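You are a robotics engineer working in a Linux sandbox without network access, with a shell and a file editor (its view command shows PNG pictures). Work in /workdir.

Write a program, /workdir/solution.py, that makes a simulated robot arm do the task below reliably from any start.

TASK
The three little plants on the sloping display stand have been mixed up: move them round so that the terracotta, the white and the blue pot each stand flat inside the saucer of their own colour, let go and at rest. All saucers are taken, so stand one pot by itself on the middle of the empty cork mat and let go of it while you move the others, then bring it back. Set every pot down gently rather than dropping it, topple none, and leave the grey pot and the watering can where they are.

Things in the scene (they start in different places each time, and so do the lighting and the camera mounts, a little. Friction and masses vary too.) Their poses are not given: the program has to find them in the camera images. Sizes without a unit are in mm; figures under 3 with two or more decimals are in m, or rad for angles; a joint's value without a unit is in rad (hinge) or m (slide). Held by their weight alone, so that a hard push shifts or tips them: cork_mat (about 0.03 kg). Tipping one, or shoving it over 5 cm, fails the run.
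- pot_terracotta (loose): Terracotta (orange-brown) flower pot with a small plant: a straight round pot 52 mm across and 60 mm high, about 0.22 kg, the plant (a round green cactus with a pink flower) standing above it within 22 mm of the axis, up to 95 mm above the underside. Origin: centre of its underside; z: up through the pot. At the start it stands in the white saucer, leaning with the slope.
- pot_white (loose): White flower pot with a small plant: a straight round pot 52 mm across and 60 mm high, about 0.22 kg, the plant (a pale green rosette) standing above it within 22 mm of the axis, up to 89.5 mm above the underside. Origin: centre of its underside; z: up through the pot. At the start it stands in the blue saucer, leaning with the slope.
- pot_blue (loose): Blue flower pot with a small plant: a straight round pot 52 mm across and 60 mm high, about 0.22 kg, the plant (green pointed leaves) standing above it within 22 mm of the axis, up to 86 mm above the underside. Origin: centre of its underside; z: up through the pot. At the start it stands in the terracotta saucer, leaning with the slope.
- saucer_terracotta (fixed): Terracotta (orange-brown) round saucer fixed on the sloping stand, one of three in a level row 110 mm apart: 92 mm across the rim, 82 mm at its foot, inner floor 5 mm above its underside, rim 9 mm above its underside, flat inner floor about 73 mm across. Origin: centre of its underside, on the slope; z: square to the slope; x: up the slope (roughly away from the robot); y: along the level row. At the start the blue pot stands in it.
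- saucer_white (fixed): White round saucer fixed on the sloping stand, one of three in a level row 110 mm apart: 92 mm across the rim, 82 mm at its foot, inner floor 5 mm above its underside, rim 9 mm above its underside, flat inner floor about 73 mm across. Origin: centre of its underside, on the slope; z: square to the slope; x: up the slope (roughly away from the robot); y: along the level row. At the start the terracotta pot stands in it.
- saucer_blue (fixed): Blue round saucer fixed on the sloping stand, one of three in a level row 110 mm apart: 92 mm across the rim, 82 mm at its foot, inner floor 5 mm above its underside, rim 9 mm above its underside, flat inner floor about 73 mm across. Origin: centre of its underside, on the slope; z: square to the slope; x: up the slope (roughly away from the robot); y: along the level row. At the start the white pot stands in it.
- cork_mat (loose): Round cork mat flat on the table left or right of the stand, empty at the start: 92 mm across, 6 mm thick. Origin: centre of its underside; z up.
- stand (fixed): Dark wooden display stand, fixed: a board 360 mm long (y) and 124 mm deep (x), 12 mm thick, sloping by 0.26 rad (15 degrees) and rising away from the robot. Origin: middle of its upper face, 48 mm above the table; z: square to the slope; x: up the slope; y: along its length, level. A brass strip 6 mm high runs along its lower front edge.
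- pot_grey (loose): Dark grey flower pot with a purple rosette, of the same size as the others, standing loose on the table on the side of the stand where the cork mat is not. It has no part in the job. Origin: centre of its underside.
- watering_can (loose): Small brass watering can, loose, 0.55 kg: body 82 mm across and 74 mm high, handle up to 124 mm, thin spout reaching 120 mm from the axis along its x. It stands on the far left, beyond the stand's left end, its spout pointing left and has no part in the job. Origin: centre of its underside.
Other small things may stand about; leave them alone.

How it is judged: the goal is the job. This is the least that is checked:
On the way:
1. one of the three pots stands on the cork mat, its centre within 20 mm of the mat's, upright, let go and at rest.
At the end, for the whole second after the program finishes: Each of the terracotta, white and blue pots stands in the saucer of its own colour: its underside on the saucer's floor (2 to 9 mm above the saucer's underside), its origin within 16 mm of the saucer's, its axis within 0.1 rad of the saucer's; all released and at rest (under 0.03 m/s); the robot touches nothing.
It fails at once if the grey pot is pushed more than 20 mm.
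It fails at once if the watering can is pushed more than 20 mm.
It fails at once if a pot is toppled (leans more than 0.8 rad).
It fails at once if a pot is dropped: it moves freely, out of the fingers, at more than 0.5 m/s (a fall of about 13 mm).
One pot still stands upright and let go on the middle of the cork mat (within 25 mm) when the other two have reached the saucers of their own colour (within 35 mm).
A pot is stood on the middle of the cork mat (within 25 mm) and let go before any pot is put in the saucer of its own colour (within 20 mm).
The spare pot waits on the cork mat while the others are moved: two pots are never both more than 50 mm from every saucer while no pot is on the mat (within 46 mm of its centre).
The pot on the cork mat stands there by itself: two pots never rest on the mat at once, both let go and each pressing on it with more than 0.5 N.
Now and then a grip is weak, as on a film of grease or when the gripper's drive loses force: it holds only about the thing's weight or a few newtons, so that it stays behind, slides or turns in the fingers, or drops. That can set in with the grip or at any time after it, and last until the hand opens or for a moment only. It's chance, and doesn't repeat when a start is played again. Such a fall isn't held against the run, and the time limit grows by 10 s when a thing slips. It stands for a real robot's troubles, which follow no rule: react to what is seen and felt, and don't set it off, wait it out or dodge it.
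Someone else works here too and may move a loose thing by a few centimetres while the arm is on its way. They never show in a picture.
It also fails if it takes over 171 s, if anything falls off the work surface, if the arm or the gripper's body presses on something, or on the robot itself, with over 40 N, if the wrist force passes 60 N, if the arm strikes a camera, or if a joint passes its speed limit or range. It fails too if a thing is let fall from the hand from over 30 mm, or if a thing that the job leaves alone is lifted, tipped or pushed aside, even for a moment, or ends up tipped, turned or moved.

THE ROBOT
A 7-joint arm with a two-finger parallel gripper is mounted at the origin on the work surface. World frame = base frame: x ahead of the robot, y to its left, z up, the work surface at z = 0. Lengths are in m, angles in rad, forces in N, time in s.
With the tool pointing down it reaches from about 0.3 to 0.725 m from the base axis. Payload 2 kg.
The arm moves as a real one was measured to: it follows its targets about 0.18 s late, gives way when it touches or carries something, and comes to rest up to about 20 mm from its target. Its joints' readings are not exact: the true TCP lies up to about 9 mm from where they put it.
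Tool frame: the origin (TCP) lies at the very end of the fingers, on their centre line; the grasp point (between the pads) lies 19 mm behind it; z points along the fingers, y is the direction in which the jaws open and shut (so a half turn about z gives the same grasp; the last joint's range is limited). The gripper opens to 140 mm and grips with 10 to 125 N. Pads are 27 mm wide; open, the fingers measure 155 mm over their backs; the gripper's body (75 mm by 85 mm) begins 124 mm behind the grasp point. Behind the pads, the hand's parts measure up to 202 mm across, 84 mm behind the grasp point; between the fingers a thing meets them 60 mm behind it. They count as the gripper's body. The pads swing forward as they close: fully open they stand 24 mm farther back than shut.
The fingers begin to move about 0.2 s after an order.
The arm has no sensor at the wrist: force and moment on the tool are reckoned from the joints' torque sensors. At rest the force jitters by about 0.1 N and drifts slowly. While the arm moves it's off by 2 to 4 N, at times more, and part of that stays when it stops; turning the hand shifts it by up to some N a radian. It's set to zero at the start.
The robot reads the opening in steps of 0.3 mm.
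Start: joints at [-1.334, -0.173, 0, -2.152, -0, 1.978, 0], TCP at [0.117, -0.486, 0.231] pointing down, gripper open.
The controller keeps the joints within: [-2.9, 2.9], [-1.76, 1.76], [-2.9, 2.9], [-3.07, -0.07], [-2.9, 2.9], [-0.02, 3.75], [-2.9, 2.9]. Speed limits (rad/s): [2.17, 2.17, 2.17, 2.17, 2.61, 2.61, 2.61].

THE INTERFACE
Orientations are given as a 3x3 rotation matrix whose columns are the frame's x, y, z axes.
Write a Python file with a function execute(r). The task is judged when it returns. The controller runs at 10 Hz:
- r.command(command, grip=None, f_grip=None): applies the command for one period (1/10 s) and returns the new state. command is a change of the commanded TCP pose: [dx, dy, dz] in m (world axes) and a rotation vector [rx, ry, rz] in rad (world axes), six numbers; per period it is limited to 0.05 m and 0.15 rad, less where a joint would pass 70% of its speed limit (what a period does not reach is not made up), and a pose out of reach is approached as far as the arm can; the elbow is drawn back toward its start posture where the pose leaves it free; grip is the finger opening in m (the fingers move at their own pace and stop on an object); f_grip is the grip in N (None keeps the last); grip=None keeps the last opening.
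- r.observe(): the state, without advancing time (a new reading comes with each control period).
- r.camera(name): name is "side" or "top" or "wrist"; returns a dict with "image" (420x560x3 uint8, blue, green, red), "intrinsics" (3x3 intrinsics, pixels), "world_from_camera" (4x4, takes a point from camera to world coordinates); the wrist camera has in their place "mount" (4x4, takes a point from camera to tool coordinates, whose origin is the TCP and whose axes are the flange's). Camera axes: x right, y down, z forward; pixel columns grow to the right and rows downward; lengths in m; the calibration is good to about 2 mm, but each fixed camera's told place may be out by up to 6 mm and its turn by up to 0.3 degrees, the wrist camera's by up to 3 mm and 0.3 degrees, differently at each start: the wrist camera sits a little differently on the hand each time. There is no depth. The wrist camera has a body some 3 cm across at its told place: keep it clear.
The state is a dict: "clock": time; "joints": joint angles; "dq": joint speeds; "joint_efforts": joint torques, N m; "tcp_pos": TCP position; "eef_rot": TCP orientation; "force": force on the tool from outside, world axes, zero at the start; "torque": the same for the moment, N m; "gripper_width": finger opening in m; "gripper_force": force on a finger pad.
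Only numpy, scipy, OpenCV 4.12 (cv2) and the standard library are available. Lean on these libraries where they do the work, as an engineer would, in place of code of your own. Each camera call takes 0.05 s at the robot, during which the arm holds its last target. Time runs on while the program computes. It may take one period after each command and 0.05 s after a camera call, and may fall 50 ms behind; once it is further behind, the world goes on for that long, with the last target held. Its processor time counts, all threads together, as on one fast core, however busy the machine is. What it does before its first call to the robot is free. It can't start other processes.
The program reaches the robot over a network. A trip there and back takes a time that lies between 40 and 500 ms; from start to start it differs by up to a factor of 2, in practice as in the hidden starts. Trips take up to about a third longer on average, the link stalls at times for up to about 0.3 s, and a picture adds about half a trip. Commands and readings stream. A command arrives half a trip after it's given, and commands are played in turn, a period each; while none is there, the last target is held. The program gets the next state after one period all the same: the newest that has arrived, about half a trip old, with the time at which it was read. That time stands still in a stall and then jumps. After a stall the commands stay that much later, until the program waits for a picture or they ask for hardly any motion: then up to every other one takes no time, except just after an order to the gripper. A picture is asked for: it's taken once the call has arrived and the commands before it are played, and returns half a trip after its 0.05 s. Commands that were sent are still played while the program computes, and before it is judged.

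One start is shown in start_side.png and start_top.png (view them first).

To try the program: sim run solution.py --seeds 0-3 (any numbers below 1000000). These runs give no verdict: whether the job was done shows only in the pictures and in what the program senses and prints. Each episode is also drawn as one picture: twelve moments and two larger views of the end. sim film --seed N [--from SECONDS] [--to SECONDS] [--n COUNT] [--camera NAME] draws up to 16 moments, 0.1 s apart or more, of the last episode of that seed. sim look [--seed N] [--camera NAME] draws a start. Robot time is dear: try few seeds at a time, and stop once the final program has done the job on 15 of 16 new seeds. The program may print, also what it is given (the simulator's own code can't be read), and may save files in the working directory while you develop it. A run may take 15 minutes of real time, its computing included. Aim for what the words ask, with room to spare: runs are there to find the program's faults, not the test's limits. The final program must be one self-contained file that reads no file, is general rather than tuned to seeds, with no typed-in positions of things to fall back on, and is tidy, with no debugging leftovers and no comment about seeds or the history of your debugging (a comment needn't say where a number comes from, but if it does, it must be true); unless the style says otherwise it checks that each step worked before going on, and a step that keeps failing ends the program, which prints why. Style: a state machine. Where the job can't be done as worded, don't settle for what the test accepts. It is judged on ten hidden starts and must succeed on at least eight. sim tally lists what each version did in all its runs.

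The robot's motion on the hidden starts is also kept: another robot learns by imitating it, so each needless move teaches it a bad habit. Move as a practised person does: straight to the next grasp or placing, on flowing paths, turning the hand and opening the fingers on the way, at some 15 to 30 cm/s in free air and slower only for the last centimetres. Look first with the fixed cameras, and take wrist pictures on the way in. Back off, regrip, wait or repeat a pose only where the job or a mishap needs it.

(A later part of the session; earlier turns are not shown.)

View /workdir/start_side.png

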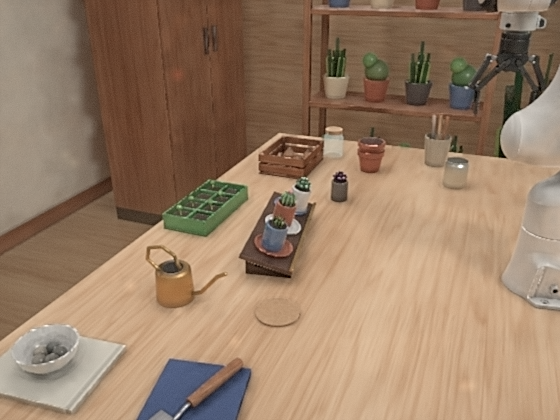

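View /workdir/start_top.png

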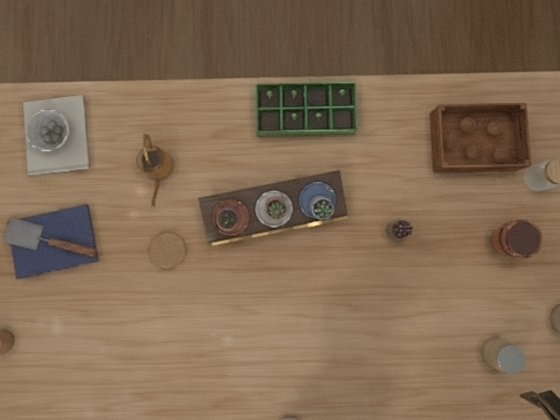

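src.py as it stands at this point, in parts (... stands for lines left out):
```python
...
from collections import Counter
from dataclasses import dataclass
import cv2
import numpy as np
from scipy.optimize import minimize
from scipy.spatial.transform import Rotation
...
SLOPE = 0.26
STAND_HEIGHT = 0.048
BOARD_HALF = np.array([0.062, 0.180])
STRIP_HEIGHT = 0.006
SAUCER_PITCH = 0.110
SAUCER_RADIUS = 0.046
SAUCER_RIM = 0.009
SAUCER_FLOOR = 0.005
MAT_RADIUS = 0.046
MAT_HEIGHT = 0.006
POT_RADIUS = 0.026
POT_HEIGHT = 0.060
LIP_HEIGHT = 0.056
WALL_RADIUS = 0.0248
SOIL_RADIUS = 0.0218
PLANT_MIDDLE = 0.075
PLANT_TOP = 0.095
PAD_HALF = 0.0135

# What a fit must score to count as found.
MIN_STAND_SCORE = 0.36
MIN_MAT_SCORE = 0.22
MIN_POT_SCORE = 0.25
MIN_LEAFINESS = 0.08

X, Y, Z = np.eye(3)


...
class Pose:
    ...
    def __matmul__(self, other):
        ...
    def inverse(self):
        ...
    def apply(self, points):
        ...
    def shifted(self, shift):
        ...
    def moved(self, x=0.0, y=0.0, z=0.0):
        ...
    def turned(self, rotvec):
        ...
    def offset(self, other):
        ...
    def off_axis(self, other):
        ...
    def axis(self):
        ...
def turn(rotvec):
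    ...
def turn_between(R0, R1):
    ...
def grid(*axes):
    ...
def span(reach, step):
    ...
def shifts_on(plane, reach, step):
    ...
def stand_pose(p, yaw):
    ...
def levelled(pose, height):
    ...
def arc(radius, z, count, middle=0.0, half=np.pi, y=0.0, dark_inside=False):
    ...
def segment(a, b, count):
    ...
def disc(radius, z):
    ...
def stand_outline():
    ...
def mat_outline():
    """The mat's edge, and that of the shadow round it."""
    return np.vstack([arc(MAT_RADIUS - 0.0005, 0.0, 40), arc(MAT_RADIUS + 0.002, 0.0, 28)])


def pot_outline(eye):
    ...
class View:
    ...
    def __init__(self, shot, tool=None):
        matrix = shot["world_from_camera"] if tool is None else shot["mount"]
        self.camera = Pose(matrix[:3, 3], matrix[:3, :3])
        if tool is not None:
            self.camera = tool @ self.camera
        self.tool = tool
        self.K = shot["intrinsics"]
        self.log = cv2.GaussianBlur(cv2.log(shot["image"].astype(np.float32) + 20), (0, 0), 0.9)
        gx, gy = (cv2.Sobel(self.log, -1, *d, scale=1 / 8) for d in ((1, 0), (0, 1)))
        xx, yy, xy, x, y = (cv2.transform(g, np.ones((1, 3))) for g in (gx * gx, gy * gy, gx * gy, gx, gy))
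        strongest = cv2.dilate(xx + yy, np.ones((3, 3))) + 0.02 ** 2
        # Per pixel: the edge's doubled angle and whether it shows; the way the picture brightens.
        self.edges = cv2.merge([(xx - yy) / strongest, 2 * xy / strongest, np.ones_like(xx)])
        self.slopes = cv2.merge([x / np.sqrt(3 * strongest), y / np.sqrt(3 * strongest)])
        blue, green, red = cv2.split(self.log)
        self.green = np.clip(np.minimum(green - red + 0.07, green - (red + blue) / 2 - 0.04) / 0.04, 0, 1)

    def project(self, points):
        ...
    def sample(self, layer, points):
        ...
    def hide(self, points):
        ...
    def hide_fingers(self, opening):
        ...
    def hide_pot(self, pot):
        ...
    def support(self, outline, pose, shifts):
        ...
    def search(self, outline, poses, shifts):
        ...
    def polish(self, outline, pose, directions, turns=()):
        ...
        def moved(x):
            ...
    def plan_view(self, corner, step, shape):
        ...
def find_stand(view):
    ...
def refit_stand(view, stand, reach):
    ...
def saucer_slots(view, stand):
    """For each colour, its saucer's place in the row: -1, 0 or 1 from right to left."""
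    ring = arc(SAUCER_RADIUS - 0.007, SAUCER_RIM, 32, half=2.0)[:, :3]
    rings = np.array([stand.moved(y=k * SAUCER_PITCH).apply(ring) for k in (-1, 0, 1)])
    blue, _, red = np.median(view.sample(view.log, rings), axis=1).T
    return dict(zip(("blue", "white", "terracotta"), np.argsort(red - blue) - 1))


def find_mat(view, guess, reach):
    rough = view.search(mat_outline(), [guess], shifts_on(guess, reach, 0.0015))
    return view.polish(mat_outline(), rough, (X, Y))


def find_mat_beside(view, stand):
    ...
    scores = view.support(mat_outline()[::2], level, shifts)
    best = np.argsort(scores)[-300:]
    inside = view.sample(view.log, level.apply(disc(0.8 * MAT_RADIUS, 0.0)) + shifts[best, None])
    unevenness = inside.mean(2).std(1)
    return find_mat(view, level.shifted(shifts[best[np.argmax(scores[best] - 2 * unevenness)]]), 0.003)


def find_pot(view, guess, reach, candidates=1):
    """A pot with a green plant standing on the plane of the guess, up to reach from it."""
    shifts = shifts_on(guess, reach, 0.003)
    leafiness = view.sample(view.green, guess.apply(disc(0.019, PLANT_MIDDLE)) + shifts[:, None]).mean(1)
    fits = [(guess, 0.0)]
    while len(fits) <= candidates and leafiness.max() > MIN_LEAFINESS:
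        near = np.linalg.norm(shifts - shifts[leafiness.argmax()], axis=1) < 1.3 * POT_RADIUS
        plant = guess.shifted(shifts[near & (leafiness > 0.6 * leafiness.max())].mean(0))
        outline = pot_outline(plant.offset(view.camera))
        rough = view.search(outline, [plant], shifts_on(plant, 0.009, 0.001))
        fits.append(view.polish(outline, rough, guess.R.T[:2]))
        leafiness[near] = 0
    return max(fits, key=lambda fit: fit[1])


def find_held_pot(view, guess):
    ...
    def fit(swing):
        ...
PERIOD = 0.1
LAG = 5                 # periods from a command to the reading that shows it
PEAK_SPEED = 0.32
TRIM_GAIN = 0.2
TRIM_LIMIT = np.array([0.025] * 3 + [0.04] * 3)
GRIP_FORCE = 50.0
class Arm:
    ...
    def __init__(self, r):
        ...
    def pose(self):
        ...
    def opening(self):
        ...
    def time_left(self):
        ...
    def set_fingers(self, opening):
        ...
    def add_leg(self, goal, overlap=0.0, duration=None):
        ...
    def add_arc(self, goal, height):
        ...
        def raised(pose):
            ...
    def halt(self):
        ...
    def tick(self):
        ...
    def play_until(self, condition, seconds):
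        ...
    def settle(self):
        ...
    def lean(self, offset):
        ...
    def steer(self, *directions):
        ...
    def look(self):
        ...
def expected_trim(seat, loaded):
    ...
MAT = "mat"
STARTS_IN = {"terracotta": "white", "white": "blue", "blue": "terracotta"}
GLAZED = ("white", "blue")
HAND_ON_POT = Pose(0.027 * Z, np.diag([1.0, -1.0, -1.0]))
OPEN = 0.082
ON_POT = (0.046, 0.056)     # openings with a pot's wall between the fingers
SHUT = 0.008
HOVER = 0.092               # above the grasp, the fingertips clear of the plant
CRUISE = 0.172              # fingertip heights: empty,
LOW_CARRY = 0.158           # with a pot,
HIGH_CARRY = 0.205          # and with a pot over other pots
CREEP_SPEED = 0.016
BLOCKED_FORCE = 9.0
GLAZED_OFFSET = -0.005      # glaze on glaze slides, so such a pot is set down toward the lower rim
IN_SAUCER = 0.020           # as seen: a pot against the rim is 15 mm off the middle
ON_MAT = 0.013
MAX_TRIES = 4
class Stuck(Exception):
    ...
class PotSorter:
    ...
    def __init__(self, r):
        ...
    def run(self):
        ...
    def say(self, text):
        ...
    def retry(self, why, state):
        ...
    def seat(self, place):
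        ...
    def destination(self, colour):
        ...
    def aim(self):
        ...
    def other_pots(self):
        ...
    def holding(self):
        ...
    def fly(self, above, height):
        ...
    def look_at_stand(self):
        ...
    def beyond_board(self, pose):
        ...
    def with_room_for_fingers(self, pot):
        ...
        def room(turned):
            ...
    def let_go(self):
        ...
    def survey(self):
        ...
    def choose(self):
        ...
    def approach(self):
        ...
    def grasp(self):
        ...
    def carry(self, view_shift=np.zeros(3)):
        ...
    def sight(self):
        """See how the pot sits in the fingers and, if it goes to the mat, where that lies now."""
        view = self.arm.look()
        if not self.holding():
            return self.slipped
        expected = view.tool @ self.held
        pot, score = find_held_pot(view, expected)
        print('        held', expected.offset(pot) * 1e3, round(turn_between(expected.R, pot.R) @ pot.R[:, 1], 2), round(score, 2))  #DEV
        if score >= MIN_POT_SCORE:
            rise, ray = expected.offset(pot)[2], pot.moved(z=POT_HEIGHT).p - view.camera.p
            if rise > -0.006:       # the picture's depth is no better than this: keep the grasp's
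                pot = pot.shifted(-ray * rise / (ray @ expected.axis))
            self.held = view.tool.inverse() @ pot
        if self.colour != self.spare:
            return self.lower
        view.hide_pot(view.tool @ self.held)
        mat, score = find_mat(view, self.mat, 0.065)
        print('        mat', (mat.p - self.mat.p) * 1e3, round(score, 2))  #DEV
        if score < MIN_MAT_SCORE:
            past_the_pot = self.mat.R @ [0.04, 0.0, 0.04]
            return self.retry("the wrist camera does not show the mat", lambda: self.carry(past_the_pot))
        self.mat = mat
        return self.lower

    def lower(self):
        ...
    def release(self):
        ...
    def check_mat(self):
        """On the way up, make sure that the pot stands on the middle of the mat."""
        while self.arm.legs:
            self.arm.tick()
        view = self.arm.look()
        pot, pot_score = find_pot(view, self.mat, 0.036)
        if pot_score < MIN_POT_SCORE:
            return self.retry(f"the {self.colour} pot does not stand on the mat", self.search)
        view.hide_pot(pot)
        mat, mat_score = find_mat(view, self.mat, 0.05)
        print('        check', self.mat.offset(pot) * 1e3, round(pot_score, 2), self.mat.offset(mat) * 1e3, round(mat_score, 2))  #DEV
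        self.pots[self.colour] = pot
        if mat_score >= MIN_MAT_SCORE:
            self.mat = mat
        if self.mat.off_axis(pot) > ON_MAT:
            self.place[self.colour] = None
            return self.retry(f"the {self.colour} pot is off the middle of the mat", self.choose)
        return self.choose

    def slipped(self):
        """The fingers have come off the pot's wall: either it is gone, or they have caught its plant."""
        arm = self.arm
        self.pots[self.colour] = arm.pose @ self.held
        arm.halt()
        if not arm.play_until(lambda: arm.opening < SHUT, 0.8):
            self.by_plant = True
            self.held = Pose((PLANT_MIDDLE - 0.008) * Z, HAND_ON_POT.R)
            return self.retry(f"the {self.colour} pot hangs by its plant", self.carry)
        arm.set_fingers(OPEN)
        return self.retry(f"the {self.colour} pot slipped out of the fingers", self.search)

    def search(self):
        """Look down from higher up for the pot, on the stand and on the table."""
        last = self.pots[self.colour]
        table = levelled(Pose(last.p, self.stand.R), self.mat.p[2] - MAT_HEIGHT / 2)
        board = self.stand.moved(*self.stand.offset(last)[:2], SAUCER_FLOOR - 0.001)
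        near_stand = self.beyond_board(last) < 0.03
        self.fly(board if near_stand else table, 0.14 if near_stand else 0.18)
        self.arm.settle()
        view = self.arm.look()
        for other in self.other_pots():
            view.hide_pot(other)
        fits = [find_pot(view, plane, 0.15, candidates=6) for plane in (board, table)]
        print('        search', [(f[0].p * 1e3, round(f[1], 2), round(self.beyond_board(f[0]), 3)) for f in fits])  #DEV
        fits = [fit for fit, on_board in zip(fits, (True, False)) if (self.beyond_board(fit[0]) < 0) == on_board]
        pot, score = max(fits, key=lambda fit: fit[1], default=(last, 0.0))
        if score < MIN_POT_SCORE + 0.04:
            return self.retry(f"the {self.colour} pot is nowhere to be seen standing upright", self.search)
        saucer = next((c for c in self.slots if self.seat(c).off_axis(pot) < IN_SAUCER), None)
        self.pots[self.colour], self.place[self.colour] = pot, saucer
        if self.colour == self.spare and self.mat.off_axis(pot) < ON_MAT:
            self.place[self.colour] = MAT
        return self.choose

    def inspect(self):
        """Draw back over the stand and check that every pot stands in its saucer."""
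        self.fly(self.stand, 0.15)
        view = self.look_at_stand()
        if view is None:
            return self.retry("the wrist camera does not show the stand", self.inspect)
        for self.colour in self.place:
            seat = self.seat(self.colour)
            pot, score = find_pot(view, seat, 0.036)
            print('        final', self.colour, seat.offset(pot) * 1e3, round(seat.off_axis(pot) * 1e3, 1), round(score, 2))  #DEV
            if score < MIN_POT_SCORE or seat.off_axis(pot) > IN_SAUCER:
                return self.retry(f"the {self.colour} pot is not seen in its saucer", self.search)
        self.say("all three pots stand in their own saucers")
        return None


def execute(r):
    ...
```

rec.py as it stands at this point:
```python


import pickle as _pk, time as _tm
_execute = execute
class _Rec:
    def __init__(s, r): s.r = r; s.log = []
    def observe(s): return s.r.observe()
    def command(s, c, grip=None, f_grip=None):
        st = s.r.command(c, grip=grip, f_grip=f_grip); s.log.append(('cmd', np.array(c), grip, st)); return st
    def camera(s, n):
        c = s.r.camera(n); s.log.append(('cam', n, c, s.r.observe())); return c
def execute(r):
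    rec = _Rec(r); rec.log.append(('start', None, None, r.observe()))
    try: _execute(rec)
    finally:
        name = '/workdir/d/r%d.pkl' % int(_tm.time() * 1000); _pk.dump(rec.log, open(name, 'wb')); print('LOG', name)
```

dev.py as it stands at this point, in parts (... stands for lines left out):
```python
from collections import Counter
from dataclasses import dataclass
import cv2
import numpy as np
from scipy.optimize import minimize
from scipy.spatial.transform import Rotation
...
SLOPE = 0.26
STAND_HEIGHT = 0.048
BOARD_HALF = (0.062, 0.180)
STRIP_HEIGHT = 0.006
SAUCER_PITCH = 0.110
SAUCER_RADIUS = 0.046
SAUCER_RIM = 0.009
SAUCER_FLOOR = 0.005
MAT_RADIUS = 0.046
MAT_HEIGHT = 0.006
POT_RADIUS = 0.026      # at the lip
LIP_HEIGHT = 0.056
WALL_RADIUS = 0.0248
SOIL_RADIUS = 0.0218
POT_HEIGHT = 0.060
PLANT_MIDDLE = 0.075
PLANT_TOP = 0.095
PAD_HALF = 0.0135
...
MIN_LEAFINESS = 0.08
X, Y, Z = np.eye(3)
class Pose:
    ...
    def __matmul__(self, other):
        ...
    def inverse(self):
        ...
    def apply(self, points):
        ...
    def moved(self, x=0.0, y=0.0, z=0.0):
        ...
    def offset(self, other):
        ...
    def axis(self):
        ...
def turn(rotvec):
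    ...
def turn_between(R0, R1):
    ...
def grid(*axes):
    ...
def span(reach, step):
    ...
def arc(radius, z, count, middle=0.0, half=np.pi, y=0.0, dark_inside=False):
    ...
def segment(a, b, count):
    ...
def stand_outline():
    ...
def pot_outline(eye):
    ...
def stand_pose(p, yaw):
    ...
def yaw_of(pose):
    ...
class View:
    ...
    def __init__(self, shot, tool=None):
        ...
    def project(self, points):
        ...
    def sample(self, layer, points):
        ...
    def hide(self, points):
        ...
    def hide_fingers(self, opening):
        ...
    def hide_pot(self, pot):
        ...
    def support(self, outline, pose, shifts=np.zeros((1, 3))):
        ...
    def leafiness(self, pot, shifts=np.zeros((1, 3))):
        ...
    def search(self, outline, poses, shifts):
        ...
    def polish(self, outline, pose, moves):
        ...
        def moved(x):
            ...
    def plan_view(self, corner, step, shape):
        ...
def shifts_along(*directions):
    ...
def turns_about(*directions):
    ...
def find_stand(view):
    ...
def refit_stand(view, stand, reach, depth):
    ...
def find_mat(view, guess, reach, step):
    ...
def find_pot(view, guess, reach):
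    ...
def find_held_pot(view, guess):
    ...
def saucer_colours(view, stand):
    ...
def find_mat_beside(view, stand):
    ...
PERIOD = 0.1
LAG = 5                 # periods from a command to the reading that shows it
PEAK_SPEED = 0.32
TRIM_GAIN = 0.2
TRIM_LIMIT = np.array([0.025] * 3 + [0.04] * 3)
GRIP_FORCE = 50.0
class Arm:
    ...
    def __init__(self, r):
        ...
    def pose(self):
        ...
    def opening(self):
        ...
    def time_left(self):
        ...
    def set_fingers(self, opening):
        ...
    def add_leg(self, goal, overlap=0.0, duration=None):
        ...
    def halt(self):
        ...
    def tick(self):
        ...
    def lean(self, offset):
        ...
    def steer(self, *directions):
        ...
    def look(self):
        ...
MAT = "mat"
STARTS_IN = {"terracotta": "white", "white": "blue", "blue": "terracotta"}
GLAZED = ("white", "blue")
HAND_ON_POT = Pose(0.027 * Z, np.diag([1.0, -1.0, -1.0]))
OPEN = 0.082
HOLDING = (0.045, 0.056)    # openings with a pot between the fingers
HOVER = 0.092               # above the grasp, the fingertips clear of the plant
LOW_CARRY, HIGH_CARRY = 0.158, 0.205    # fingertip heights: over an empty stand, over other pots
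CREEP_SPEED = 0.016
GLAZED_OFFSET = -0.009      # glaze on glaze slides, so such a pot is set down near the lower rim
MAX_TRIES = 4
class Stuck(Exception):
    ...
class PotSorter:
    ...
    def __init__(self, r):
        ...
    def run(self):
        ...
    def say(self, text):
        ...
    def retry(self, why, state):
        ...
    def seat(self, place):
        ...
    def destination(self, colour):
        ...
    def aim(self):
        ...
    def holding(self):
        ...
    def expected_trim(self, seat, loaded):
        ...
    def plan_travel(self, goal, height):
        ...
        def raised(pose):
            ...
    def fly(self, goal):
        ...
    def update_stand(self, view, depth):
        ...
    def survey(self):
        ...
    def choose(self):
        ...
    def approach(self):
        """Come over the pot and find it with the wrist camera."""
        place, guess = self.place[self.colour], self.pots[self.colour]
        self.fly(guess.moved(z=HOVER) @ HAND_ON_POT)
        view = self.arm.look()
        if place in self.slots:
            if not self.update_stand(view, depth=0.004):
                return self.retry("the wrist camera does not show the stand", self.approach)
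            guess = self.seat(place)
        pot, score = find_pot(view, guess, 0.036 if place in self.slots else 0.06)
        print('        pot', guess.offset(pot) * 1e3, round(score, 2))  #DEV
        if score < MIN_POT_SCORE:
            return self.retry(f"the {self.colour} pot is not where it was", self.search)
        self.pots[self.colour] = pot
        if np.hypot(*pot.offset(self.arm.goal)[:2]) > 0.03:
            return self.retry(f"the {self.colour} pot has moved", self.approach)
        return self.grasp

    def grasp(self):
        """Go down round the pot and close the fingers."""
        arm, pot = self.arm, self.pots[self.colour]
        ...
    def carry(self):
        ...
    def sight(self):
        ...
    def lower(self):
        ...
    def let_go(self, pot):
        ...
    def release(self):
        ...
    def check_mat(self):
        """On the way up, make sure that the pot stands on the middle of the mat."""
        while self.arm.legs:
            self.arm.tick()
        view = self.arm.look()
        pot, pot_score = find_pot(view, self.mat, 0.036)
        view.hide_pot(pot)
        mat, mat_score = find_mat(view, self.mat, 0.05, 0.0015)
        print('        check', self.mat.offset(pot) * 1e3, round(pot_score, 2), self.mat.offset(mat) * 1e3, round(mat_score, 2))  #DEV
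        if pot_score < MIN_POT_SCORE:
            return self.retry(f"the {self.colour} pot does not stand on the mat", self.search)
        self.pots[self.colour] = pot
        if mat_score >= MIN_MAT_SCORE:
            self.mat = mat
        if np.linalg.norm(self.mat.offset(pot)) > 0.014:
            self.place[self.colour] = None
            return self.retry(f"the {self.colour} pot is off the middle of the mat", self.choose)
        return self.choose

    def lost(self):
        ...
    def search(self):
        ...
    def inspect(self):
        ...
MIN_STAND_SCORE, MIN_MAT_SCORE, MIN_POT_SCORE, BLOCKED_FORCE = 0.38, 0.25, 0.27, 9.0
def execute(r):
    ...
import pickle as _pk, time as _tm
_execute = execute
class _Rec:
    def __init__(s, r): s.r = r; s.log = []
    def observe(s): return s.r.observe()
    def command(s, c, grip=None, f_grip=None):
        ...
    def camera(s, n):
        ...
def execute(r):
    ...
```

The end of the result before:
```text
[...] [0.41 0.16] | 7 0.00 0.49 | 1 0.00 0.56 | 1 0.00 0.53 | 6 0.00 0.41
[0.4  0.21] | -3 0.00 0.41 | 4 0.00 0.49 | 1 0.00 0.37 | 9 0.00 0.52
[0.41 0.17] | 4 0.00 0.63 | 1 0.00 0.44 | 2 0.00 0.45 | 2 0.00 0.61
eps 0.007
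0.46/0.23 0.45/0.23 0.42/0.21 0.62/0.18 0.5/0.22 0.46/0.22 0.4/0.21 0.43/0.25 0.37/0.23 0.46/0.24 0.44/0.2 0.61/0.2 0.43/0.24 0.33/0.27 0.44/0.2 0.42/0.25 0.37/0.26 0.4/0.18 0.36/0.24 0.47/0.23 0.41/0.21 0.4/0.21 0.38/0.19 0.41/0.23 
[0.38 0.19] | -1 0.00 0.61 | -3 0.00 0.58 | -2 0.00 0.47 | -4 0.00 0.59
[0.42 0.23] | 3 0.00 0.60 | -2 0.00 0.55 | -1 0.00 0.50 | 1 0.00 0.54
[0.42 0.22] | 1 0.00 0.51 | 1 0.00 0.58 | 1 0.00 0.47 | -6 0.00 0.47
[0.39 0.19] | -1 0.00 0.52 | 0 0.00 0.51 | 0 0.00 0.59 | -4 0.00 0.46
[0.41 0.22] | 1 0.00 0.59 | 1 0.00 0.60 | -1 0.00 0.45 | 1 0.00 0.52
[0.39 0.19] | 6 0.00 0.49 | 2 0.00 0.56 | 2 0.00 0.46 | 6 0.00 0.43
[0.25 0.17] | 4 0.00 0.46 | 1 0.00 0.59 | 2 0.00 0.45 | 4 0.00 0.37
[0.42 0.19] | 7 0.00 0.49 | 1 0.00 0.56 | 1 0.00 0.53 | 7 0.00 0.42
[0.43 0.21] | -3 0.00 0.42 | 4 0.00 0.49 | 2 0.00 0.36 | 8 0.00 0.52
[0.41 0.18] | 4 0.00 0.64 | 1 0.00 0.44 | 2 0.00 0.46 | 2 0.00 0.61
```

```bash
cd /workdir; cat > t13.py <<'E'
from src import *
import pickle,glob
np.set_printoptions(precision=2,suppress=True,linewidth=200)
def ev(v,g,sh,top):
    o=''
    E=v.edges.copy();B=cv2.GaussianBlur(E,(0,0),2.0)
    P=g.apply(disc(0.8*MAT_RADIUS,0))+sh[:,None]
    f=v.sample(B,P).sum(1);grain=np.hypot(f[:,0],f[:,1])/np.maximum(f[:,2],10)
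    un=v.sample(v.log,P).mean(2).std(1) if top else 0
    for ol in (mat_outline(),np.vstack([arc(r,0,48) for r in(.0445,.046,.0475,.049)])):
      s0=v.support(ol,g,sh)
      for lam in(0,.5):
        s=s0-2*un-lam*grain;b=s.argmax();o+='  %.2f/%.2f'%(s[b],s[np.linalg.norm(sh-sh[b],axis=1)>.015].max())
    return o+'  grain %.2f vs %.2f'%(grain[b],np.median(grain))+str(sh[b]*1e3)
c=pickle.load(open(glob.glob('d/p1*.pkl')[0],'rb'))['top']
for k in (0,2,7,8,12,13,15,16,18,23):
    c['image']=cv2.imread(f'd/top_{k}.png');v=View(c);st,q=find_stand(v)
    print(k,ev(v,levelled(st,.006),grid(np.r_[-0.26:0.08:0.003], np.r_[-0.45:-0.2:0.003, 0.2:0.45:0.003], [0]),1))
for fn in sorted(glob.glob('d/r*')):
    C=[e for e in pickle.load(open(fn,'rb')) if e[0]=='cam'];v=View(C[0][2])
    st,_=find_stand(v);mat,_=find_mat_beside(v,st);_,_,c,s=C[2]
    v=View(c,Pose(s['tcp_pos'],s['eef_rot']));v.hide_fingers(s['gripper_width'])
    g=v.tool@Pose(Z*.028,np.diag([1.,-1,-1]));p,q=find_held_pot(v,g);v.hide_pot(p)
    print('w',ev(v,mat,shifts_on(mat,.065,.0015),0))
E
OMP_NUM_THREADS=1 python3 t13.py
```

```text
0   0.41/0.23  0.40/0.22  0.38/0.21  0.38/0.20  grain 0.01 vs 0.21[-62. 335.   0.]
2   0.43/0.18  0.43/0.15  0.42/0.17  0.41/0.15  grain 0.00 vs 0.23[-68. 323.   0.]
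7   0.40/0.19  0.40/0.17  0.39/0.18  0.39/0.16  grain 0.01 vs 0.22[-101.  302.    0.]
8   0.35/0.18  0.35/0.17  0.33/0.17  0.33/0.13  grain 0.01 vs 0.19[-80. 272.   0.]
12   0.40/0.21  0.39/0.12  0.39/0.19  0.37/0.10  grain 0.03 vs 0.20[-101. -309.    0.]
13   0.29/0.21  0.28/0.16  0.28/0.19  0.27/0.14  grain 0.02 vs 0.17[-143. -324.    0.]
15   0.39/0.20  0.38/0.16  0.37/0.20  0.37/0.17  grain 0.01 vs 0.21[ -89. -327.    0.]
16   0.34/0.25  0.32/0.15  0.33/0.23  0.31/0.13  grain 0.03 vs 0.20[ -92. -318.    0.]
18   0.34/0.21  0.34/0.19  0.31/0.19  0.31/0.17  grain 0.01 vs 0.21[-89. 296.   0.]
23   0.38/0.18  0.36/0.16  0.37/0.16  0.36/0.14  grain 0.02 vs 0.21[ -89. -291.    0.]
w   0.37/0.18  0.35/0.15  0.33/0.16  0.32/0.14  grain 0.03 vs 0.13[-11.17  16.05   0.  ]
w   0.41/0.19  0.39/0.16  0.34/0.15  0.33/0.12  grain 0.02 vs 0.16[ 4.35 -7.29  0.  ]
w   0.46/0.18  0.44/0.13  0.38/0.12  0.36/0.09  grain 0.05 vs 0.17[ 12.87 -11.85   0.  ]
w   0.38/0.15  0.35/0.14  0.33/0.11  0.31/0.10  grain 0.03 vs 0.12[ 18.94 -15.7    0.  ]
w   0.38/0.18  0.38/0.15  0.35/0.15  0.35/0.11  grain 0.01 vs 0.17[12.71  4.31  0.  ]
w   0.38/0.17  0.33/0.11  0.33/0.12  0.29/0.09  grain 0.07 vs 0.17[13.81  5.24  0.  ]
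w   0.23/0.15  0.21/0.15  0.20/0.09  0.18/0.09  grain 0.02 vs 0.20[ 8.78 -2.5   0.  ]
w   0.37/0.18  0.34/0.10  0.28/0.11  0.26/0.07  grain 0.04 vs 0.16[  6.86 -10.72   0.  ]
w   0.40/0.20  0.38/0.13  0.33/0.17  0.30/0.10  grain 0.06 vs 0.19[14.01  8.05  0.  ]
w   0.40/0.16  0.38/0.14  0.36/0.12  0.34/0.10  grain 0.03 vs 0.11[-21.38 -21.05   0.  ]
```

```bash
cd /workdir; python3 - <<'E'
s=open('src.py').read()
def rep(a,b):
    global s
    assert a in s,a
    s=s.replace(a,b)
def block(start,end,new):
    global s
    i=s.index(start);j=s.index(end,i) if end else len(s);s=s[:i]+new+s[j:]
rep("np.vstack([arc(MAT_RADIUS - 0.0005, 0.0, 40), arc(MAT_RADIUS + 0.002, 0.0, 28)])","np.vstack([arc(MAT_RADIUS + 0.0015 * k, 0.0, 36, middle=0.04 * k) for k in (-1, 0, 1, 2)])")
rep("MIN_MAT_SCORE = 0.22","MIN_MAT_SCORE = 0.14")
rep("+ 0.02 ** 2","+ 0.015 ** 2")
block("def find_mat(","def find_pot(",'''def find_mat(view, guess, shifts):
    """A disc of the mat's size, evenly coloured and without the table's grain, at one of the shifts."""
    face = guess.apply(disc(0.8 * MAT_RADIUS, 0.0)) + shifts[:, None]
    shown = view.sample(view.edges, face)[..., 2]
    count = np.maximum(shown.sum(1), 10)
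    directions = view.sample(cv2.GaussianBlur(view.edges, (0, 0), 2), face)[..., :2]
    grain = np.linalg.norm(directions.sum(1), axis=1) / count
    shade = view.sample(view.log, face).mean(2)
    shade -= ((shade * shown).sum(1) / count)[:, None]
    unevenness = np.sqrt((shade ** 2 * shown).sum(1) / count)
    penalty = 0.5 * grain + 2 * np.maximum(unevenness - 0.07, 0)
    likely = np.flatnonzero(penalty <= np.percentile(penalty, 60))
    best = likely[np.argmax(view.support(mat_outline(), guess, shifts[likely]) - penalty[likely])]
    mat, score = view.polish(mat_outline(), guess.shifted(shifts[best]), (X, Y))
    return mat, score - penalty[best]


def find_mat_beside(view, stand):
    """Search the table beyond both ends of the stand."""
    shifts = grid(np.r_[-0.24:0.06:0.003], np.r_[-0.43:-0.21:0.003, 0.21:0.43:0.003], [0])
    return find_mat(view, levelled(stand, MAT_HEIGHT), shifts)


''')
rep("find_mat(view, self.mat, 0.065)","find_mat(view, self.mat, shifts_on(self.mat, 0.066, 0.002))")
rep("find_mat(view, self.mat, 0.05)","find_mat(view, self.mat, shifts_on(self.mat, 0.05, 0.002))")
open('src.py','w').write(s)
E
cat > t14.py <<'E'
from src import *
import pickle,glob,time
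np.set_printoptions(precision=1,suppress=True,linewidth=200)
c=pickle.load(open(glob.glob('d/p1*.pkl')[0],'rb'))['top'];o=''
for k in range(24):
    c['image']=cv2.imread(f'd/top_{k}.png');v=View(c);st,q=find_stand(v);t=time.process_time();m,q=find_mat_beside(v,st);o+=f'{k}:{m.p[:2]*1e3} {q:.2f} '
print(o,time.process_time()-t)
for fn in sorted(glob.glob('d/r*')):
    C=[e for e in pickle.load(open(fn,'rb')) if e[0]=='cam'];v=View(C[0][2])
    st,_=find_stand(v);mat,_=find_mat_beside(v,st);_,_,c,s=C[2]
    v=View(c,Pose(s['tcp_pos'],s['eef_rot']));v.hide_fingers(s['gripper_width'])
    g=v.tool@Pose(Z*.028,np.diag([1.,-1,-1]));p,q=find_held_pot(v,g);v.hide_pot(p)
    m,q=find_mat(v,mat,shifts_on(mat,.066,.002));far=mat.moved(x=-.12);o=f'{(m.p-mat.p)*1e3} {q:.2f} none: {find_mat(v,far,shifts_on(mat,.04,.002))[1]:.2f}'
    if len(C)==11:
        _,_,c,s=C[3];v=View(c,Pose(s['tcp_pos'],s['eef_rot']));v.hide_fingers(s['gripper_width']);p,_=find_pot(v,m,.036);v.hide_pot(p)
        m2,q=find_mat(v,m,shifts_on(mat,.05,.002));o+=f' check {(m2.p-m.p)*1e3} {q:.2f} pot {m2.offset(p)*1e3}'
    print(o)
E
OMP_NUM_THREADS=1 python3 t14.py
cat > inj.py <<'E'


class PotSorter(PotSorter):
    n = 0
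    def grasp(self):
        self.n += 1; mode = MODES.get(self.n); self.mode = mode
        print('   >>> inject', mode)
        true = self.pots[self.colour]
        if isinstance(mode, tuple):   # pot ends up slid and swung in the fingers
            self.pots[self.colour] = true.moved(z=0.045).turned(-mode[1] * Y).moved(z=-0.045 + mode[0])
        nxt = super().grasp()
        if isinstance(mode, tuple): print('   true held', (self.arm.pose @ self.held).offset(true) * 1e3, mode[1])
        if mode in ('behind', 'plant'):
            r = self.arm.r; orig = r.command; k = [0]
            for i in range(3): orig(np.zeros(6), grip=0.054)
            def cmd(c, grip=None, f_grip=None):
                k[0] += 1
                if k[0] == (8 if mode == 'behind' else 4): grip = 0.0
                return orig(c, grip=grip, f_grip=f_grip)
            r.command = cmd
        return nxt
    def aim(self):
        if self.mode == 'board': return self.seat(self.colour).moved(0.012, 0.025, 0.002)
        if self.mode == 'table': return self.mat.moved(-0.10, -0.06 * np.sign(self.mat.p[1]), -0.006)
        return super().aim()
    def release(self):
        if self.mode in ('board', 'table'):
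            self.let_go()
            while self.arm.legs: self.arm.tick()
            self.arm.set_fingers(0.0); self.mode = None
            return self.slipped
        return super().release()
E
mk(){ (cat src.py; echo "MODES=$1"; cat inj.py rec.py) > $2; }
mk "{1:'behind',2:(0.012,0.17),3:(0.02,0.0),4:(0.008,0.24),5:'table'}" devA.py
mk "{1:'table',3:'board',5:'plant'}" devB.py
sim run devA.py --seeds 10-10; sim run devB.py --seeds 11-11
```

```text
0:[543.9 321.9] 0.43 1:[494.5 288.3] 0.43 2:[507.2 314.8] 0.47 3:[ 497.2 -345.3] 0.63 4:[ 487.1 -310.4] 0.51 5:[537.6 320.4] 0.46 6:[458.8 319.4] 0.43 7:[504.9 304.1] 0.43 8:[502.  313.3] 0.38 9:[ 465.  -308.8] 0.44 10:[547.1 299.9] 0.45 11:[ 477.  -340.4] 0.64 12:[ 473.9 -284.4] 0.42 13:[ 485.5 -311.7] 0.35 14:[494.6 319.4] 0.42 15:[ 529.5 -330. ] 0.42 16:[ 493.7 -345.7] 0.35 17:[ 527.8 -331.1] 0.38 18:[524.5 283.7] 0.38 19:[488.5 324.8] 0.42 20:[ 479.2 -307.3] 0.39 21:[ 516.2 -311.8] 0.41 22:[ 502.3 -330.8] 0.39 23:[ 534.2 -290.1] 0.41  0.4632536920000021
[-11.8  17.5   0. ] 0.29 none: 0.01
[ 2.4 -5.5  0. ] 0.36 none: -0.00
[ 15.1 -11.7   0. ] 0.41 none: -0.03
[ 16.9 -16.9   0. ] 0.31 none: 0.03
[11. -3.  0.] 0.39 none: -0.01 check [-1.9  1.9  0. ] 0.25 pot [ 0.  -2.6  0. ]
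[13.2  5.3  0. ] 0.33 none: 0.04 check [-1.6  3.7  0. ] 0.23 pot [ 3.1 -2.1  0. ]
[10.5 -2.8  0. ] 0.24 none: -0.03 check [-2.7 -0.1  0. ] 0.24 pot [5.1 2.  0. ]
[  4.7 -10.6   0. ] 0.29 none: -0.05 check [ 0.1 -0.9  0. ] 0.23 pot [-4.6  0.4  0. ]
[15.9  8.6  0. ] 0.33 none: -0.04 check [-0.7  1.3  0. ] 0.27 pot [4.9 0.3 0. ]
[-21.3 -20.4   0. ] 0.39 none: 0.01 check [-1.3 -4.5  0. ] 0.24 pot [0.9 1.7 0. ]
seed 10: ran (71.64 s, 0.97 s of it while the program computed)
  peaks (forces smoothed over 0.04 s; joint_speed as a share of its limit): {'wrist_N': 13.98, 'joint_speed': 0.51}
  printed:
            top [626.6 -17.9  48. ] 0.67 [510.9 298.1   6. ] 0.44
      0.0 s  taking the white pot to the mat
            stand [ 7.9 -6.3  4. ] 0.6
            pot [-15.    1.4   0. ] 0.46
       >>> inject behind
            grasp [ 0.4 -0.5 27.9] 0.049572000000000005 51.25443394887981
     10.6 s  the white pot slipped out of the fingers
            search [(array([637.3,  83.4,  51.9]), np.float64(0.42), np.float64(-0.046)), (array([634.6,  83.8,   7. ]), np.float64(0.29), np.float64(-0.043))]
     12.7 s  taking the white pot to the mat
            stand [ 0.6 -0.1 -4.6] 0.63
            pot [-15.   -2.3   0. ] 0.48
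       >>> inject (0.012, 0.17)
            grasp [-0.5 -1.5 29.4] 0.048600000000000004 49.973760289431084
       true held [ -7.9   1.2 -11.2] 0.17
            held [-6.4 -2.7 -1.4] 0.17 0.38
            mat [-7.2  4.6  0. ] 0.34
            contact [-2.2  1.2  9.4] -4 [-0.3 -0.1  1.   1.9  5.   4.6  6.1]
            check [4.2 0.6 0. ] 0.49 [-1.2  1.1  0. ] 0.29
     23.0 s  taking the blue pot to its saucer
            stand [ 0.2 -0.  -1. ] 0.62
            pot [ 5.2 -3.8 -0. ] 0.43
       >>> inject (0.02, 0.0)
            grasp [ 0.9  0.3 28.5] 0.048276 50.738457804573045
       true held [ -0.   -0.4 -20. ] 0.0
            held [ -0.3  -2.4 -24.7] 0.0 0.5
            contact [ 3.  -0.3 -2.3] -12 [ 0.5 -1.  -0.3 -0.7  1.   3.9  3.4]
     33.1 s  taking the terracotta pot to its saucer
            stand [-1.1 -0.3 -5.5] 0.71
            pot [ 4.4 -3.2  0. ] 0.41
       >>> inject (0.008, 0.24)
            grasp [-2.3  2.4 28. ] 0.049248 50.469881839089794
       true held [-10.8  -2.6  -6.5] 0.24
            held [-10.4  -2.2  -5.2] 0.25 0.44
            contact [ 1.3 -5.8  5.7] -10 [8.2 0.6 1.3 2.7 3.5 4.5 6.3]
     42.9 s  taking the white pot to its saucer
            pot [ 0.2 -1.2  0. ] 0.54
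       >>> inject table
            grasp [ 1.6  2.9 27.3] 0.049572000000000005 50.250679957534885
            held [-0.4 -2.5 -0.4] 0.0 0.43
            contact [ 0.5  0.9 -1.2] -12 [-0.1 -0.   0.   0.6  1.1  0.3  3. ]
     55.3 s  the white pot hangs by its plant
     55.5 s  the white pot slipped out of the fingers
            search [(array([421.9, 253. , -12.3]), np.float64(0.44), np.float64(0.195)), (array([403.6, 256.3,   7. ]), np.float64(0.49), np.float64(0.214))]
     57.5 s  taking the white pot to its saucer
            pot [-1.2  0.6  0. ] 0.51
       >>> inject None
            grasp [ 0.2  0.5 29.1] 0.049248 50.96142906637397
            held [-0.5 -2.4  4.2] 0.0 0.37
            contact [3.7 0.5 5.2] -9 [-0.2 -1.5  1.3  4.2  5.5  6.   8.1]
            stand [0.3 2.  1.4] 0.64
            final terracotta [ 7.3 -7.3 -0. ] 10.4 0.38
            final white [-15.5   0.5  -0. ] 15.5 0.56
            final blue [-17.4  -4.3  -0. ] 17.9 0.37
     70.1 s  all three pots stand in their own saucers
    LOG /workdir/d/r1799221418434.pkl
seed 10 drawn, picture: /workdir/pics/film_14_10.png
1 run
seed 11: ran (68.59 s, 1.02 s of it while the program computed)
  peaks (forces smoothed over 0.04 s; joint_speed as a share of its limit): {'wrist_N': 11.46, 'joint_speed': 0.32}
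  printed:
            top [553.7  -0.4  48. ] 0.65 [ 468.6 -325.6    6. ] 0.59
      0.0 s  taking the terracotta pot to the mat
            stand [14.4 -2.9  4.8] 0.62
            pot [ 5.8 -3.7 -0. ] 0.53
       >>> inject table
            grasp [ 1.9  1.2 29.9] 0.049572000000000005 50.39932464496815
            held [ 0.4  1.  -1.3] 0.0 0.63
            mat [-15.7 -21.5   0. ] 0.19
            contact [-1.  -3.9 -2.5] -17 [-0.  -0.6 -2.4 -0.7  7.4  1.5  2.8]
     15.5 s  the terracotta pot hangs by its plant
     15.7 s  the terracotta pot slipped out of the fingers
            search [(array([ 392. , -274.6,   28.1]), np.float64(0.44), np.float64(0.125)), (array([ 382.8, -273.6,    7.8]), np.float64(0.42), np.float64(0.126))]
     17.5 s  taking the terracotta pot to the mat
            pot [-4.   0.5  0. ] 0.38
       >>> inject None
            grasp [-0.1 -0.3 29.4] 0.049248 50.132075426517986
            held [ 5.   0.9 -5.7] 0.0 0.56
            mat [10.1 16.4  0. ] 0.38
            contact [-0.1 -0.3  3.2] -9 [0.4 0.2 1.2 2.3 1.9 3.7 5.2]
            check [ 3.4 -0.7  0. ] 0.45 [-0.4  3.2  0. ] 0.24
     28.1 s  taking the white pot to its saucer
            stand [ 2.4  1.5 -1.2] 0.63
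            pot [-14.8   0.2   0. ] 0.44
       >>> inject board
            grasp [ 1.4  1.4 28.5] 0.049572000000000005 50.57962212420534
            held [ 0.8  0.9 -0.7] 0.0 0.52
            contact [1.3 0.3 1.2] -12 [ 0.4 -0.6  0.2  0.3  0.6  3.6  3.4]
     41.1 s  the white pot hangs by its plant
     41.4 s  the white pot slipped out of the fingers
            search [(array([ 527.2, -105.1,   52.6]), np.float64(0.53), np.float64(-0.046)), (array([ 528.1, -111.3,    7.8]), np.float64(0.3), np.float64(-0.048))]
     43.1 s  taking the blue pot to its saucer
            stand [ 2.4  1.7 -9.7] 0.65
            pot [ 2.1 -0.1  0. ] 0.4
       >>> inject None
            grasp [ 0.8 -1.2 29.4] 0.049248 50.68742298230063
            held [-0.5  1.  -1.2] 0.0 0.55
            contact [ 2.2  0.7 -0.2] -12 [ 0.3 -0.1  0.2  0.1  0.6  1.2  2.5]
     52.0 s  taking the terracotta pot to its saucer
            pot [-3.3  0.2  0. ] 0.39
       >>> inject plant
            grasp [ 0.3  1.4 28.2] 0.049572000000000005 49.81597534373577
            held [ -1.5   1.4 -13.7] 0.0 0.5
            contact [ 0.9 -0.3  0.9] -14 [ 0.2 -0.1 -0.6  0.4  0.   5.9  5.2]
            stand [0.8 1.4 2.3] 0.65
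            final terracotta [-1.5 -3.9  0. ] 4.2 0.43
            final white [-15.3   0.1  -0. ] 15.3 0.56
            final blue [-15.4  -0.4   0. ] 15.4 0.42
     67.1 s  all three pots stand in their own saucers
    LOG /workdir/d/r1799221613582.pkl
seed 11 drawn, picture: /workdir/pics/film_15_11.png
1 run
```

```bash
cd /workdir; python3 - <<'E'
s=open('src.py').read()
def rep(a,b):
    global s
    assert a in s,a
    s=s.replace(a,b)
def block(start,end,new):
    global s
    i=s.index(start);j=s.index(end,i) if end else len(s);s=s[:i]+new+s[j:]
rep('''        if not arm.play_until(lambda: arm.opening < SHUT, 0.8):
''','''        opening = np.inf
        while SHUT < arm.opening < opening - 0.001:
            opening = arm.opening
            arm.play_until(lambda: arm.opening < opening - 0.001, 0.4)
        if arm.opening > SHUT:
''')
block("        for self.colour in self.place:","def execute",'''        offsets = []
        for colour in self.place:
            seat = self.seat(colour)
            pot, score = find_pot(view, seat, 0.036)
            print('        final', colour, seat.offset(pot) * 1e3, round(score, 2))  #DEV
            if score < MIN_POT_SCORE or seat.off_axis(pot) > IN_SAUCER:
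                self.colour = colour
                return self.retry(f"the {colour} pot is not seen in its saucer", self.search)
            offsets.append(f"{colour} {1000 * seat.off_axis(pot):.0f} mm")
        self.say(f"all pots stand in their own saucers; off the middle: {', '.join(offsets)}")
        return None


''')
rep('''        self.pots[self.colour] = pot
        if mat_score >= MIN_MAT_SCORE:
            self.mat = mat
        if self.mat.off_axis(pot) > ON_MAT:
            self.place[self.colour] = None
            return self.retry(f"the {self.colour} pot is off the middle of the mat", self.choose)
''','''        self.pots[self.colour] = pot
        if mat_score >= MIN_MAT_SCORE:
            self.mat = mat
        if self.mat.off_axis(pot) > ON_MAT:
            self.place[self.colour] = None
            return self.retry(f"the {self.colour} pot is off the middle of the mat", self.choose)
        self.say(f"it stands on the mat, {1000 * self.mat.off_axis(pot):.0f} mm off the middle")
''')
rep('''        self.fly(board if near_stand else table, 0.14 if near_stand else 0.18)
''','''        missed = f"the {self.colour} pot is nowhere to be seen standing upright"
        self.fly(board if near_stand else table, (0.13 if near_stand else 0.17) + 0.03 * self.failures[missed])
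''')
rep('''self.retry(f"the {self.colour} pot is nowhere to be seen standing upright", self.search)''','self.retry(missed, self.search)')
open('src.py','w').write(s)
E
grep -v '#DEV' src.py > solution.py; cat src.py rec.py > dev.py; sim run dev.py --seeds 12-15 | tee d/out1.txt
```

```text
seed 12: ran (48.4 s, 0.57 s of it while the program computed)
  peaks (forces smoothed over 0.04 s; joint_speed as a share of its limit): {'wrist_N': 10.13, 'joint_speed': 0.29}
  printed:
            top [570.7  30.6  48. ] 0.61 [ 471.8 -288.1    6. ] 0.42
      0.0 s  taking the white pot to the mat
            stand [ 3.4 -8.5  6.4] 0.7
            pot [-15.4   1.9   0. ] 0.39
            grasp [ 1.1  0.3 29. ] 0.049248 50.90639875546913
            held [ 0.1 -0.5  0.3] 0.0 0.55
            mat [-4.4 -6.7  0. ] 0.32
            contact [-0.5 -1.8 -1. ] -10 [-0.7  0.5  0.9  1.8  0.9  3.3  5. ]
            check [ 0.4 -3.1  0. ] 0.43 [-1.4  1.8  0. ] 0.24
     13.7 s  it stands on the mat, 5 mm off the middle
     13.7 s  taking the blue pot to its saucer
            stand [ 2.   2.7 -0.3] 0.6
            pot [ 0.8  1.2 -0. ] 0.47
            grasp [ 0.7  1.9 28.2] 0.049248 50.604619923688006
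            held [-1.1 -0.7 -0.1] 0.0 0.62
            contact [ 1.8  0.2 -0.5] -12 [ 0.3  0.4 -0.  -0.1 -0.6  1.9  2.6]
     24.5 s  taking the terracotta pot to its saucer
            stand [ 2.2  2.6 -1.1] 0.66
            pot [-1.2 -2.3  0. ] 0.4
            grasp [ 1.  -0.8 27.6] 0.049896 40.338162008883955
            held [-3.1 -0.8 -0.3] 0.0 0.42
            contact [1.5 0.5 0.5] -10 [ 0.4  1.   0.1 -0.1 -1.3  2.5  2.5]
     33.1 s  taking the white pot to its saucer
            pot [-0.3  1.1  0. ] 0.36
            grasp [ 0.3  0.8 28.5] 0.049248 50.41833050983769
            held [ 1.2 -0.3  1.4] 0.0 0.48
            contact [ 2.   0.  -0.3] -10 [-0.2  0.   0.9  1.2  2.   2.7  3.9]
            stand [1.1 0.8 1.9] 0.65
            final terracotta [ 1.4 -0.7  0. ] 0.29
            final white [-18.2  -2.3   0. ] 0.4
            final blue [-15.6  -1.7   0. ] 0.42
     47.0 s  all pots stand in their own saucers; off the middle: terracotta 2 mm, white 18 mm, blue 16 mm
    LOG /workdir/d/r1799221784592.pkl
seed 13: ran (67.16 s, 0.97 s of it while the program computed)
  peaks (forces smoothed over 0.04 s; joint_speed as a share of its limit): {'wrist_N': 10.97, 'joint_speed': 0.27}; upsets: ['cork_mat was moved 32 mm at 2.9 s']
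  printed:
            top [623.4  24.2  48. ] 0.58 [ 473.1 -297.5    6. ] 0.34
      0.0 s  taking the terracotta pot to the mat
            stand [ 0.2 -5.9  6.1] 0.66
            pot [ 1.9 -2.6  0. ] 0.41
            grasp [ 0.7 -0.7 28.7] 0.049248 50.67779108666116
      9.0 s  the terracotta pot slipped out of the fingers
            search [(array([601.1, -96.2,  55.9]), np.float64(0.37), np.float64(-0.053)), (array([596.9, -95.4,   9.1]), np.float64(0.25), np.float64(-0.049))]
     10.9 s  taking the terracotta pot to the mat
            stand [-0.2  0.3 -2.2] 0.65
            pot [-11.2  -7.1   0. ] 0.41
            grasp [ 0.8  0.7 28.5] 0.049248 50.61944986264166
     15.5 s  the terracotta pot slipped out of the fingers
            search [(array([727.8, -48.6,  87.9]), np.float64(0.18), np.float64(0.049)), (array([592.2, -95.4,   9.1]), np.float64(0.26), np.float64(-0.044))]
     17.2 s  the terracotta pot is nowhere to be seen standing upright
            search [(array([593.6, -96.1,  53.9]), np.float64(0.39), np.float64(-0.046)), (array([592.5, -95.5,   9.1]), np.float64(0.25), np.float64(-0.044))]
     18.9 s  taking the terracotta pot to the mat
            stand [ 0.9  0.3 -2.3] 0.63
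            pot [-12.9  -6.6  -0. ] 0.39
            grasp [ 1.   0.8 29.4] 0.049248 50.64873787536797
            held [1.  1.4 0.2] 0.0 0.6
            mat [-17.8 -33.5   0. ] 0.35
            contact [ 0.9 -2.8 -1.6] -12 [ 0.6 -0.5 -0.3  0.3 -0.2  1.   3.6]
            check [ 3.5 -1.5  0. ] 0.33 [-0.6 -1.   0. ] 0.22
     30.5 s  it stands on the mat, 4 mm off the middle
     30.5 s  taking the white pot to its saucer
            stand [ 1.7  1.1 -1.2] 0.65
            pot [-18.3   2.9  -0. ] 0.38
            grasp [ 0.6 -0.2 28.1] 0.049248 51.172295366725706
            held [ 4.8  1.6 -0.1] 0.0 0.42
            contact [ 1.6  1.5 -0.3] -12 [-0.3  0.8  0.   0.5  0.   0.2  4.3]
     40.8 s  taking the blue pot to its saucer
            stand [ 2.8  2.1 -0.7] 0.65
            pot [ 0.4  2.2 -0. ] 0.49
            grasp [ 1.1  0.2 28.8] 0.049572000000000005 50.66470718127675
            held [-0.3  1.4  0.6] 0.0 0.6
            contact [ 1.3 -0.  -0.6] -10 [ 0.7  0.6 -0.  -0.   0.9  0.4  4.3]
     50.4 s  taking the terracotta pot to its saucer
            pot [ 0.4 -0.2  0. ] 0.36
            grasp [ 0.3  0.3 28.5] 0.049248 50.08594522056228
            held [-0.4  1.6 -0.8] 0.0 0.43
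            contact [ 1.8 -0.3  0.1] -12 [-0.   0.   0.1  0.1 -0.   1.7  6.6]
            stand [-1.9 -2.   1.9] 0.62
            final terracotta [ 0.6 -0.3  0. ] 0.35
            final white [-15.2  -0.9   0. ] 0.45
            final blue [-18.1  -1.9  -0. ] 0.49
     65.7 s  all pots stand in their own saucers; off the middle: terracotta 1 mm, white 15 mm, blue 18 mm
    LOG /workdir/d/r1799221869667.pkl
seed 14: ran (59.04 s, 0.71 s of it while the program computed)
  peaks (forces smoothed over 0.04 s; joint_speed as a share of its limit): {'wrist_N': 10.52, 'joint_speed': 0.27}
  printed:
            top [613.6  -3.1  48. ] 0.61 [458.8 333.4   6. ] 0.4
      0.0 s  taking the terracotta pot to the mat
            stand [10.5 -8.8  6.4] 0.62
            pot [-12.9  -0.4   0. ] 0.4
            grasp [ 0.2 -1.1 27.6] 0.049572000000000005 50.36651399976108
            held [-2.   0.4 -1.7] 0.0 0.49
            mat [ 1.3 -2.   0. ] 0.3
            contact [ 1.6 -0.3  0.1] -10 [-0.8 -0.1  0.2  0.4  0.4  2.6  4.5]
            check [5.9 0.6 0. ] 0.37 [-0.5  1.8  0. ] 0.26
     15.8 s  it stands on the mat, 7 mm off the middle
     15.8 s  taking the white pot to its saucer
            stand [-1.1 -0.7 -2. ] 0.65
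            pot [-18.1  -1.    0. ] 0.4
            grasp [ 1.  -0.2 26.9] 0.049248 51.07669760025601
            held [ 0.9  0.6 -0.2] 0.0 0.47
            contact [ 1.2 -0.5 -0.6] -12 [-0.1  0.2 -0.2  0.3  0.8  0.1  2.9]
     27.4 s  taking the blue pot to its saucer
            stand [ 1.1 -3.  -2.6] 0.6
            pot [-17.9   1.1   0. ] 0.5
            grasp [ 3.3  0.8 27.1] 0.049896 36.03879292772035
            held [ 0.9  0.2 -1.4] 0.0 0.57
            contact [ 2.7 -0.7  1.2] -10 [-0.6  0.6  0.  -0.  -0.6  6.6  4. ]
     36.6 s  taking the terracotta pot to its saucer
            pot [ 0.1 -0.7  0. ] 0.38
            grasp [-0.5 -1.3 27.4] 0.049248 49.93033324376938
     43.9 s  the terracotta pot slipped out of the fingers
            search [(array([487.5, 320.8,  38.8]), np.float64(0.35), np.float64(0.172)), (array([480.8, 320.8,   9.4]), np.float64(0.35), np.float64(0.173))]
     45.3 s  taking the terracotta pot to its saucer
            pot [-1.  -0.2  0. ] 0.4
            grasp [ 0.8  0.3 27.6] 0.049248 49.96443472240571
            held [-1.3  0.5  1.2] 0.0 0.49
            contact [ 0.9  0.4 -1.7] -12 [ 0.5  0.6 -0.  -0.3 -0.   5.4  6.6]
            stand [-1.3 -1.5  0.6] 0.6
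            final terracotta [3.3 2.1 0. ] 0.41
            final white [-14.9  -1.3  -0. ] 0.43
            final blue [-15.5  -1.1  -0. ] 0.37
     57.5 s  all pots stand in their own saucers; off the middle: terracotta 4 mm, white 15 mm, blue 16 mm
    LOG /workdir/d/r1799221852107.pkl
seed 15: ran (51.24 s, 0.48 s of it while the program computed)
  peaks (forces smoothed over 0.04 s; joint_speed as a share of its limit): {'wrist_N': 10.43, 'joint_speed': 0.31}
  printed:
            top [604.7  22.3  48. ] 0.64 [ 519.9 -311.6    6. ] 0.41
      0.0 s  taking the terracotta pot to the mat
            stand [  5.7 -11.1   7. ] 0.63
            pot [1.6 6.9 0. ] 0.36
            grasp [-1.8 -0.3 29.9] 0.048924 50.680416905354384
            held [-3.3 -3.1  0.2] 0.0 0.5
            mat [-1.4 -5.6  0. ] 0.29
            contact [ 1.7 -0.1 -0.7] -12 [ 0.3  0.8  0.  -1.2 -0.1  5.4  4.3]
            check [5.  0.8 0. ] 0.37 [-0.9 -0.4  0. ] 0.21
     15.2 s  it stands on the mat, 6 mm off the middle
     15.2 s  taking the white pot to its saucer
            stand [ 1.6  2.2 -1.1] 0.62
            pot [-18.6   4.    0. ] 0.41
            grasp [ 0.  -1.4 28.5] 0.049572000000000005 50.73142251174431
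            held [ 3.9 -3.2 -0.8] 0.0 0.44
            contact [ 0.9  2.  -0.5] -12 [ 0.1 -0.1  0.6  0.4  1.7  5.6  2.9]
     25.2 s  taking the blue pot to its saucer
            stand [ 4.1  5.7 -1.3] 0.71
            pot [-9.3  4.2 -0. ] 0.44
            grasp [ 4.   1.9 28.2] 0.049248 51.093793146173994
            held [ 0.9 -3.3 -0.3] 0.0 0.55
            contact [1.  1.2 0.1] -12 [ 0.9  0.7  0.  -0.9 -1.5  0.7  3. ]
     34.7 s  taking the terracotta pot to its saucer
            pot [0.3 0.7 0. ] 0.41
            grasp [ 0.2  0.9 27.7] 0.049248 49.86633532167161
            held [-1.4 -3.  -0.1] 0.0 0.41
            contact [ 1.4 -0.3  0.3] -12 [-0.5 -0.1 -0.4  0.7  0.1  5.9  6.7]
            stand [-1.6  0.5 -1.5] 0.62
            final terracotta [ 0.9 -2.4  0. ] 0.31
            final white [-15.5  -0.3  -0. ] 0.42
            final blue [-18.7  -0.6  -0. ] 0.47
     49.8 s  all pots stand in their own saucers; off the middle: terracotta 3 mm, white 16 mm, blue 19 mm
    LOG /workdir/d/r1799221805168.pkl
seed 12 drawn, picture: /workdir/pics/film_19_12.png
seed 13 drawn, picture: /workdir/pics/film_19_13.png
seed 14 drawn, picture: /workdir/pics/film_19_14.png
seed 15 drawn, picture: /workdir/pics/film_19_15.png
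4 run
```

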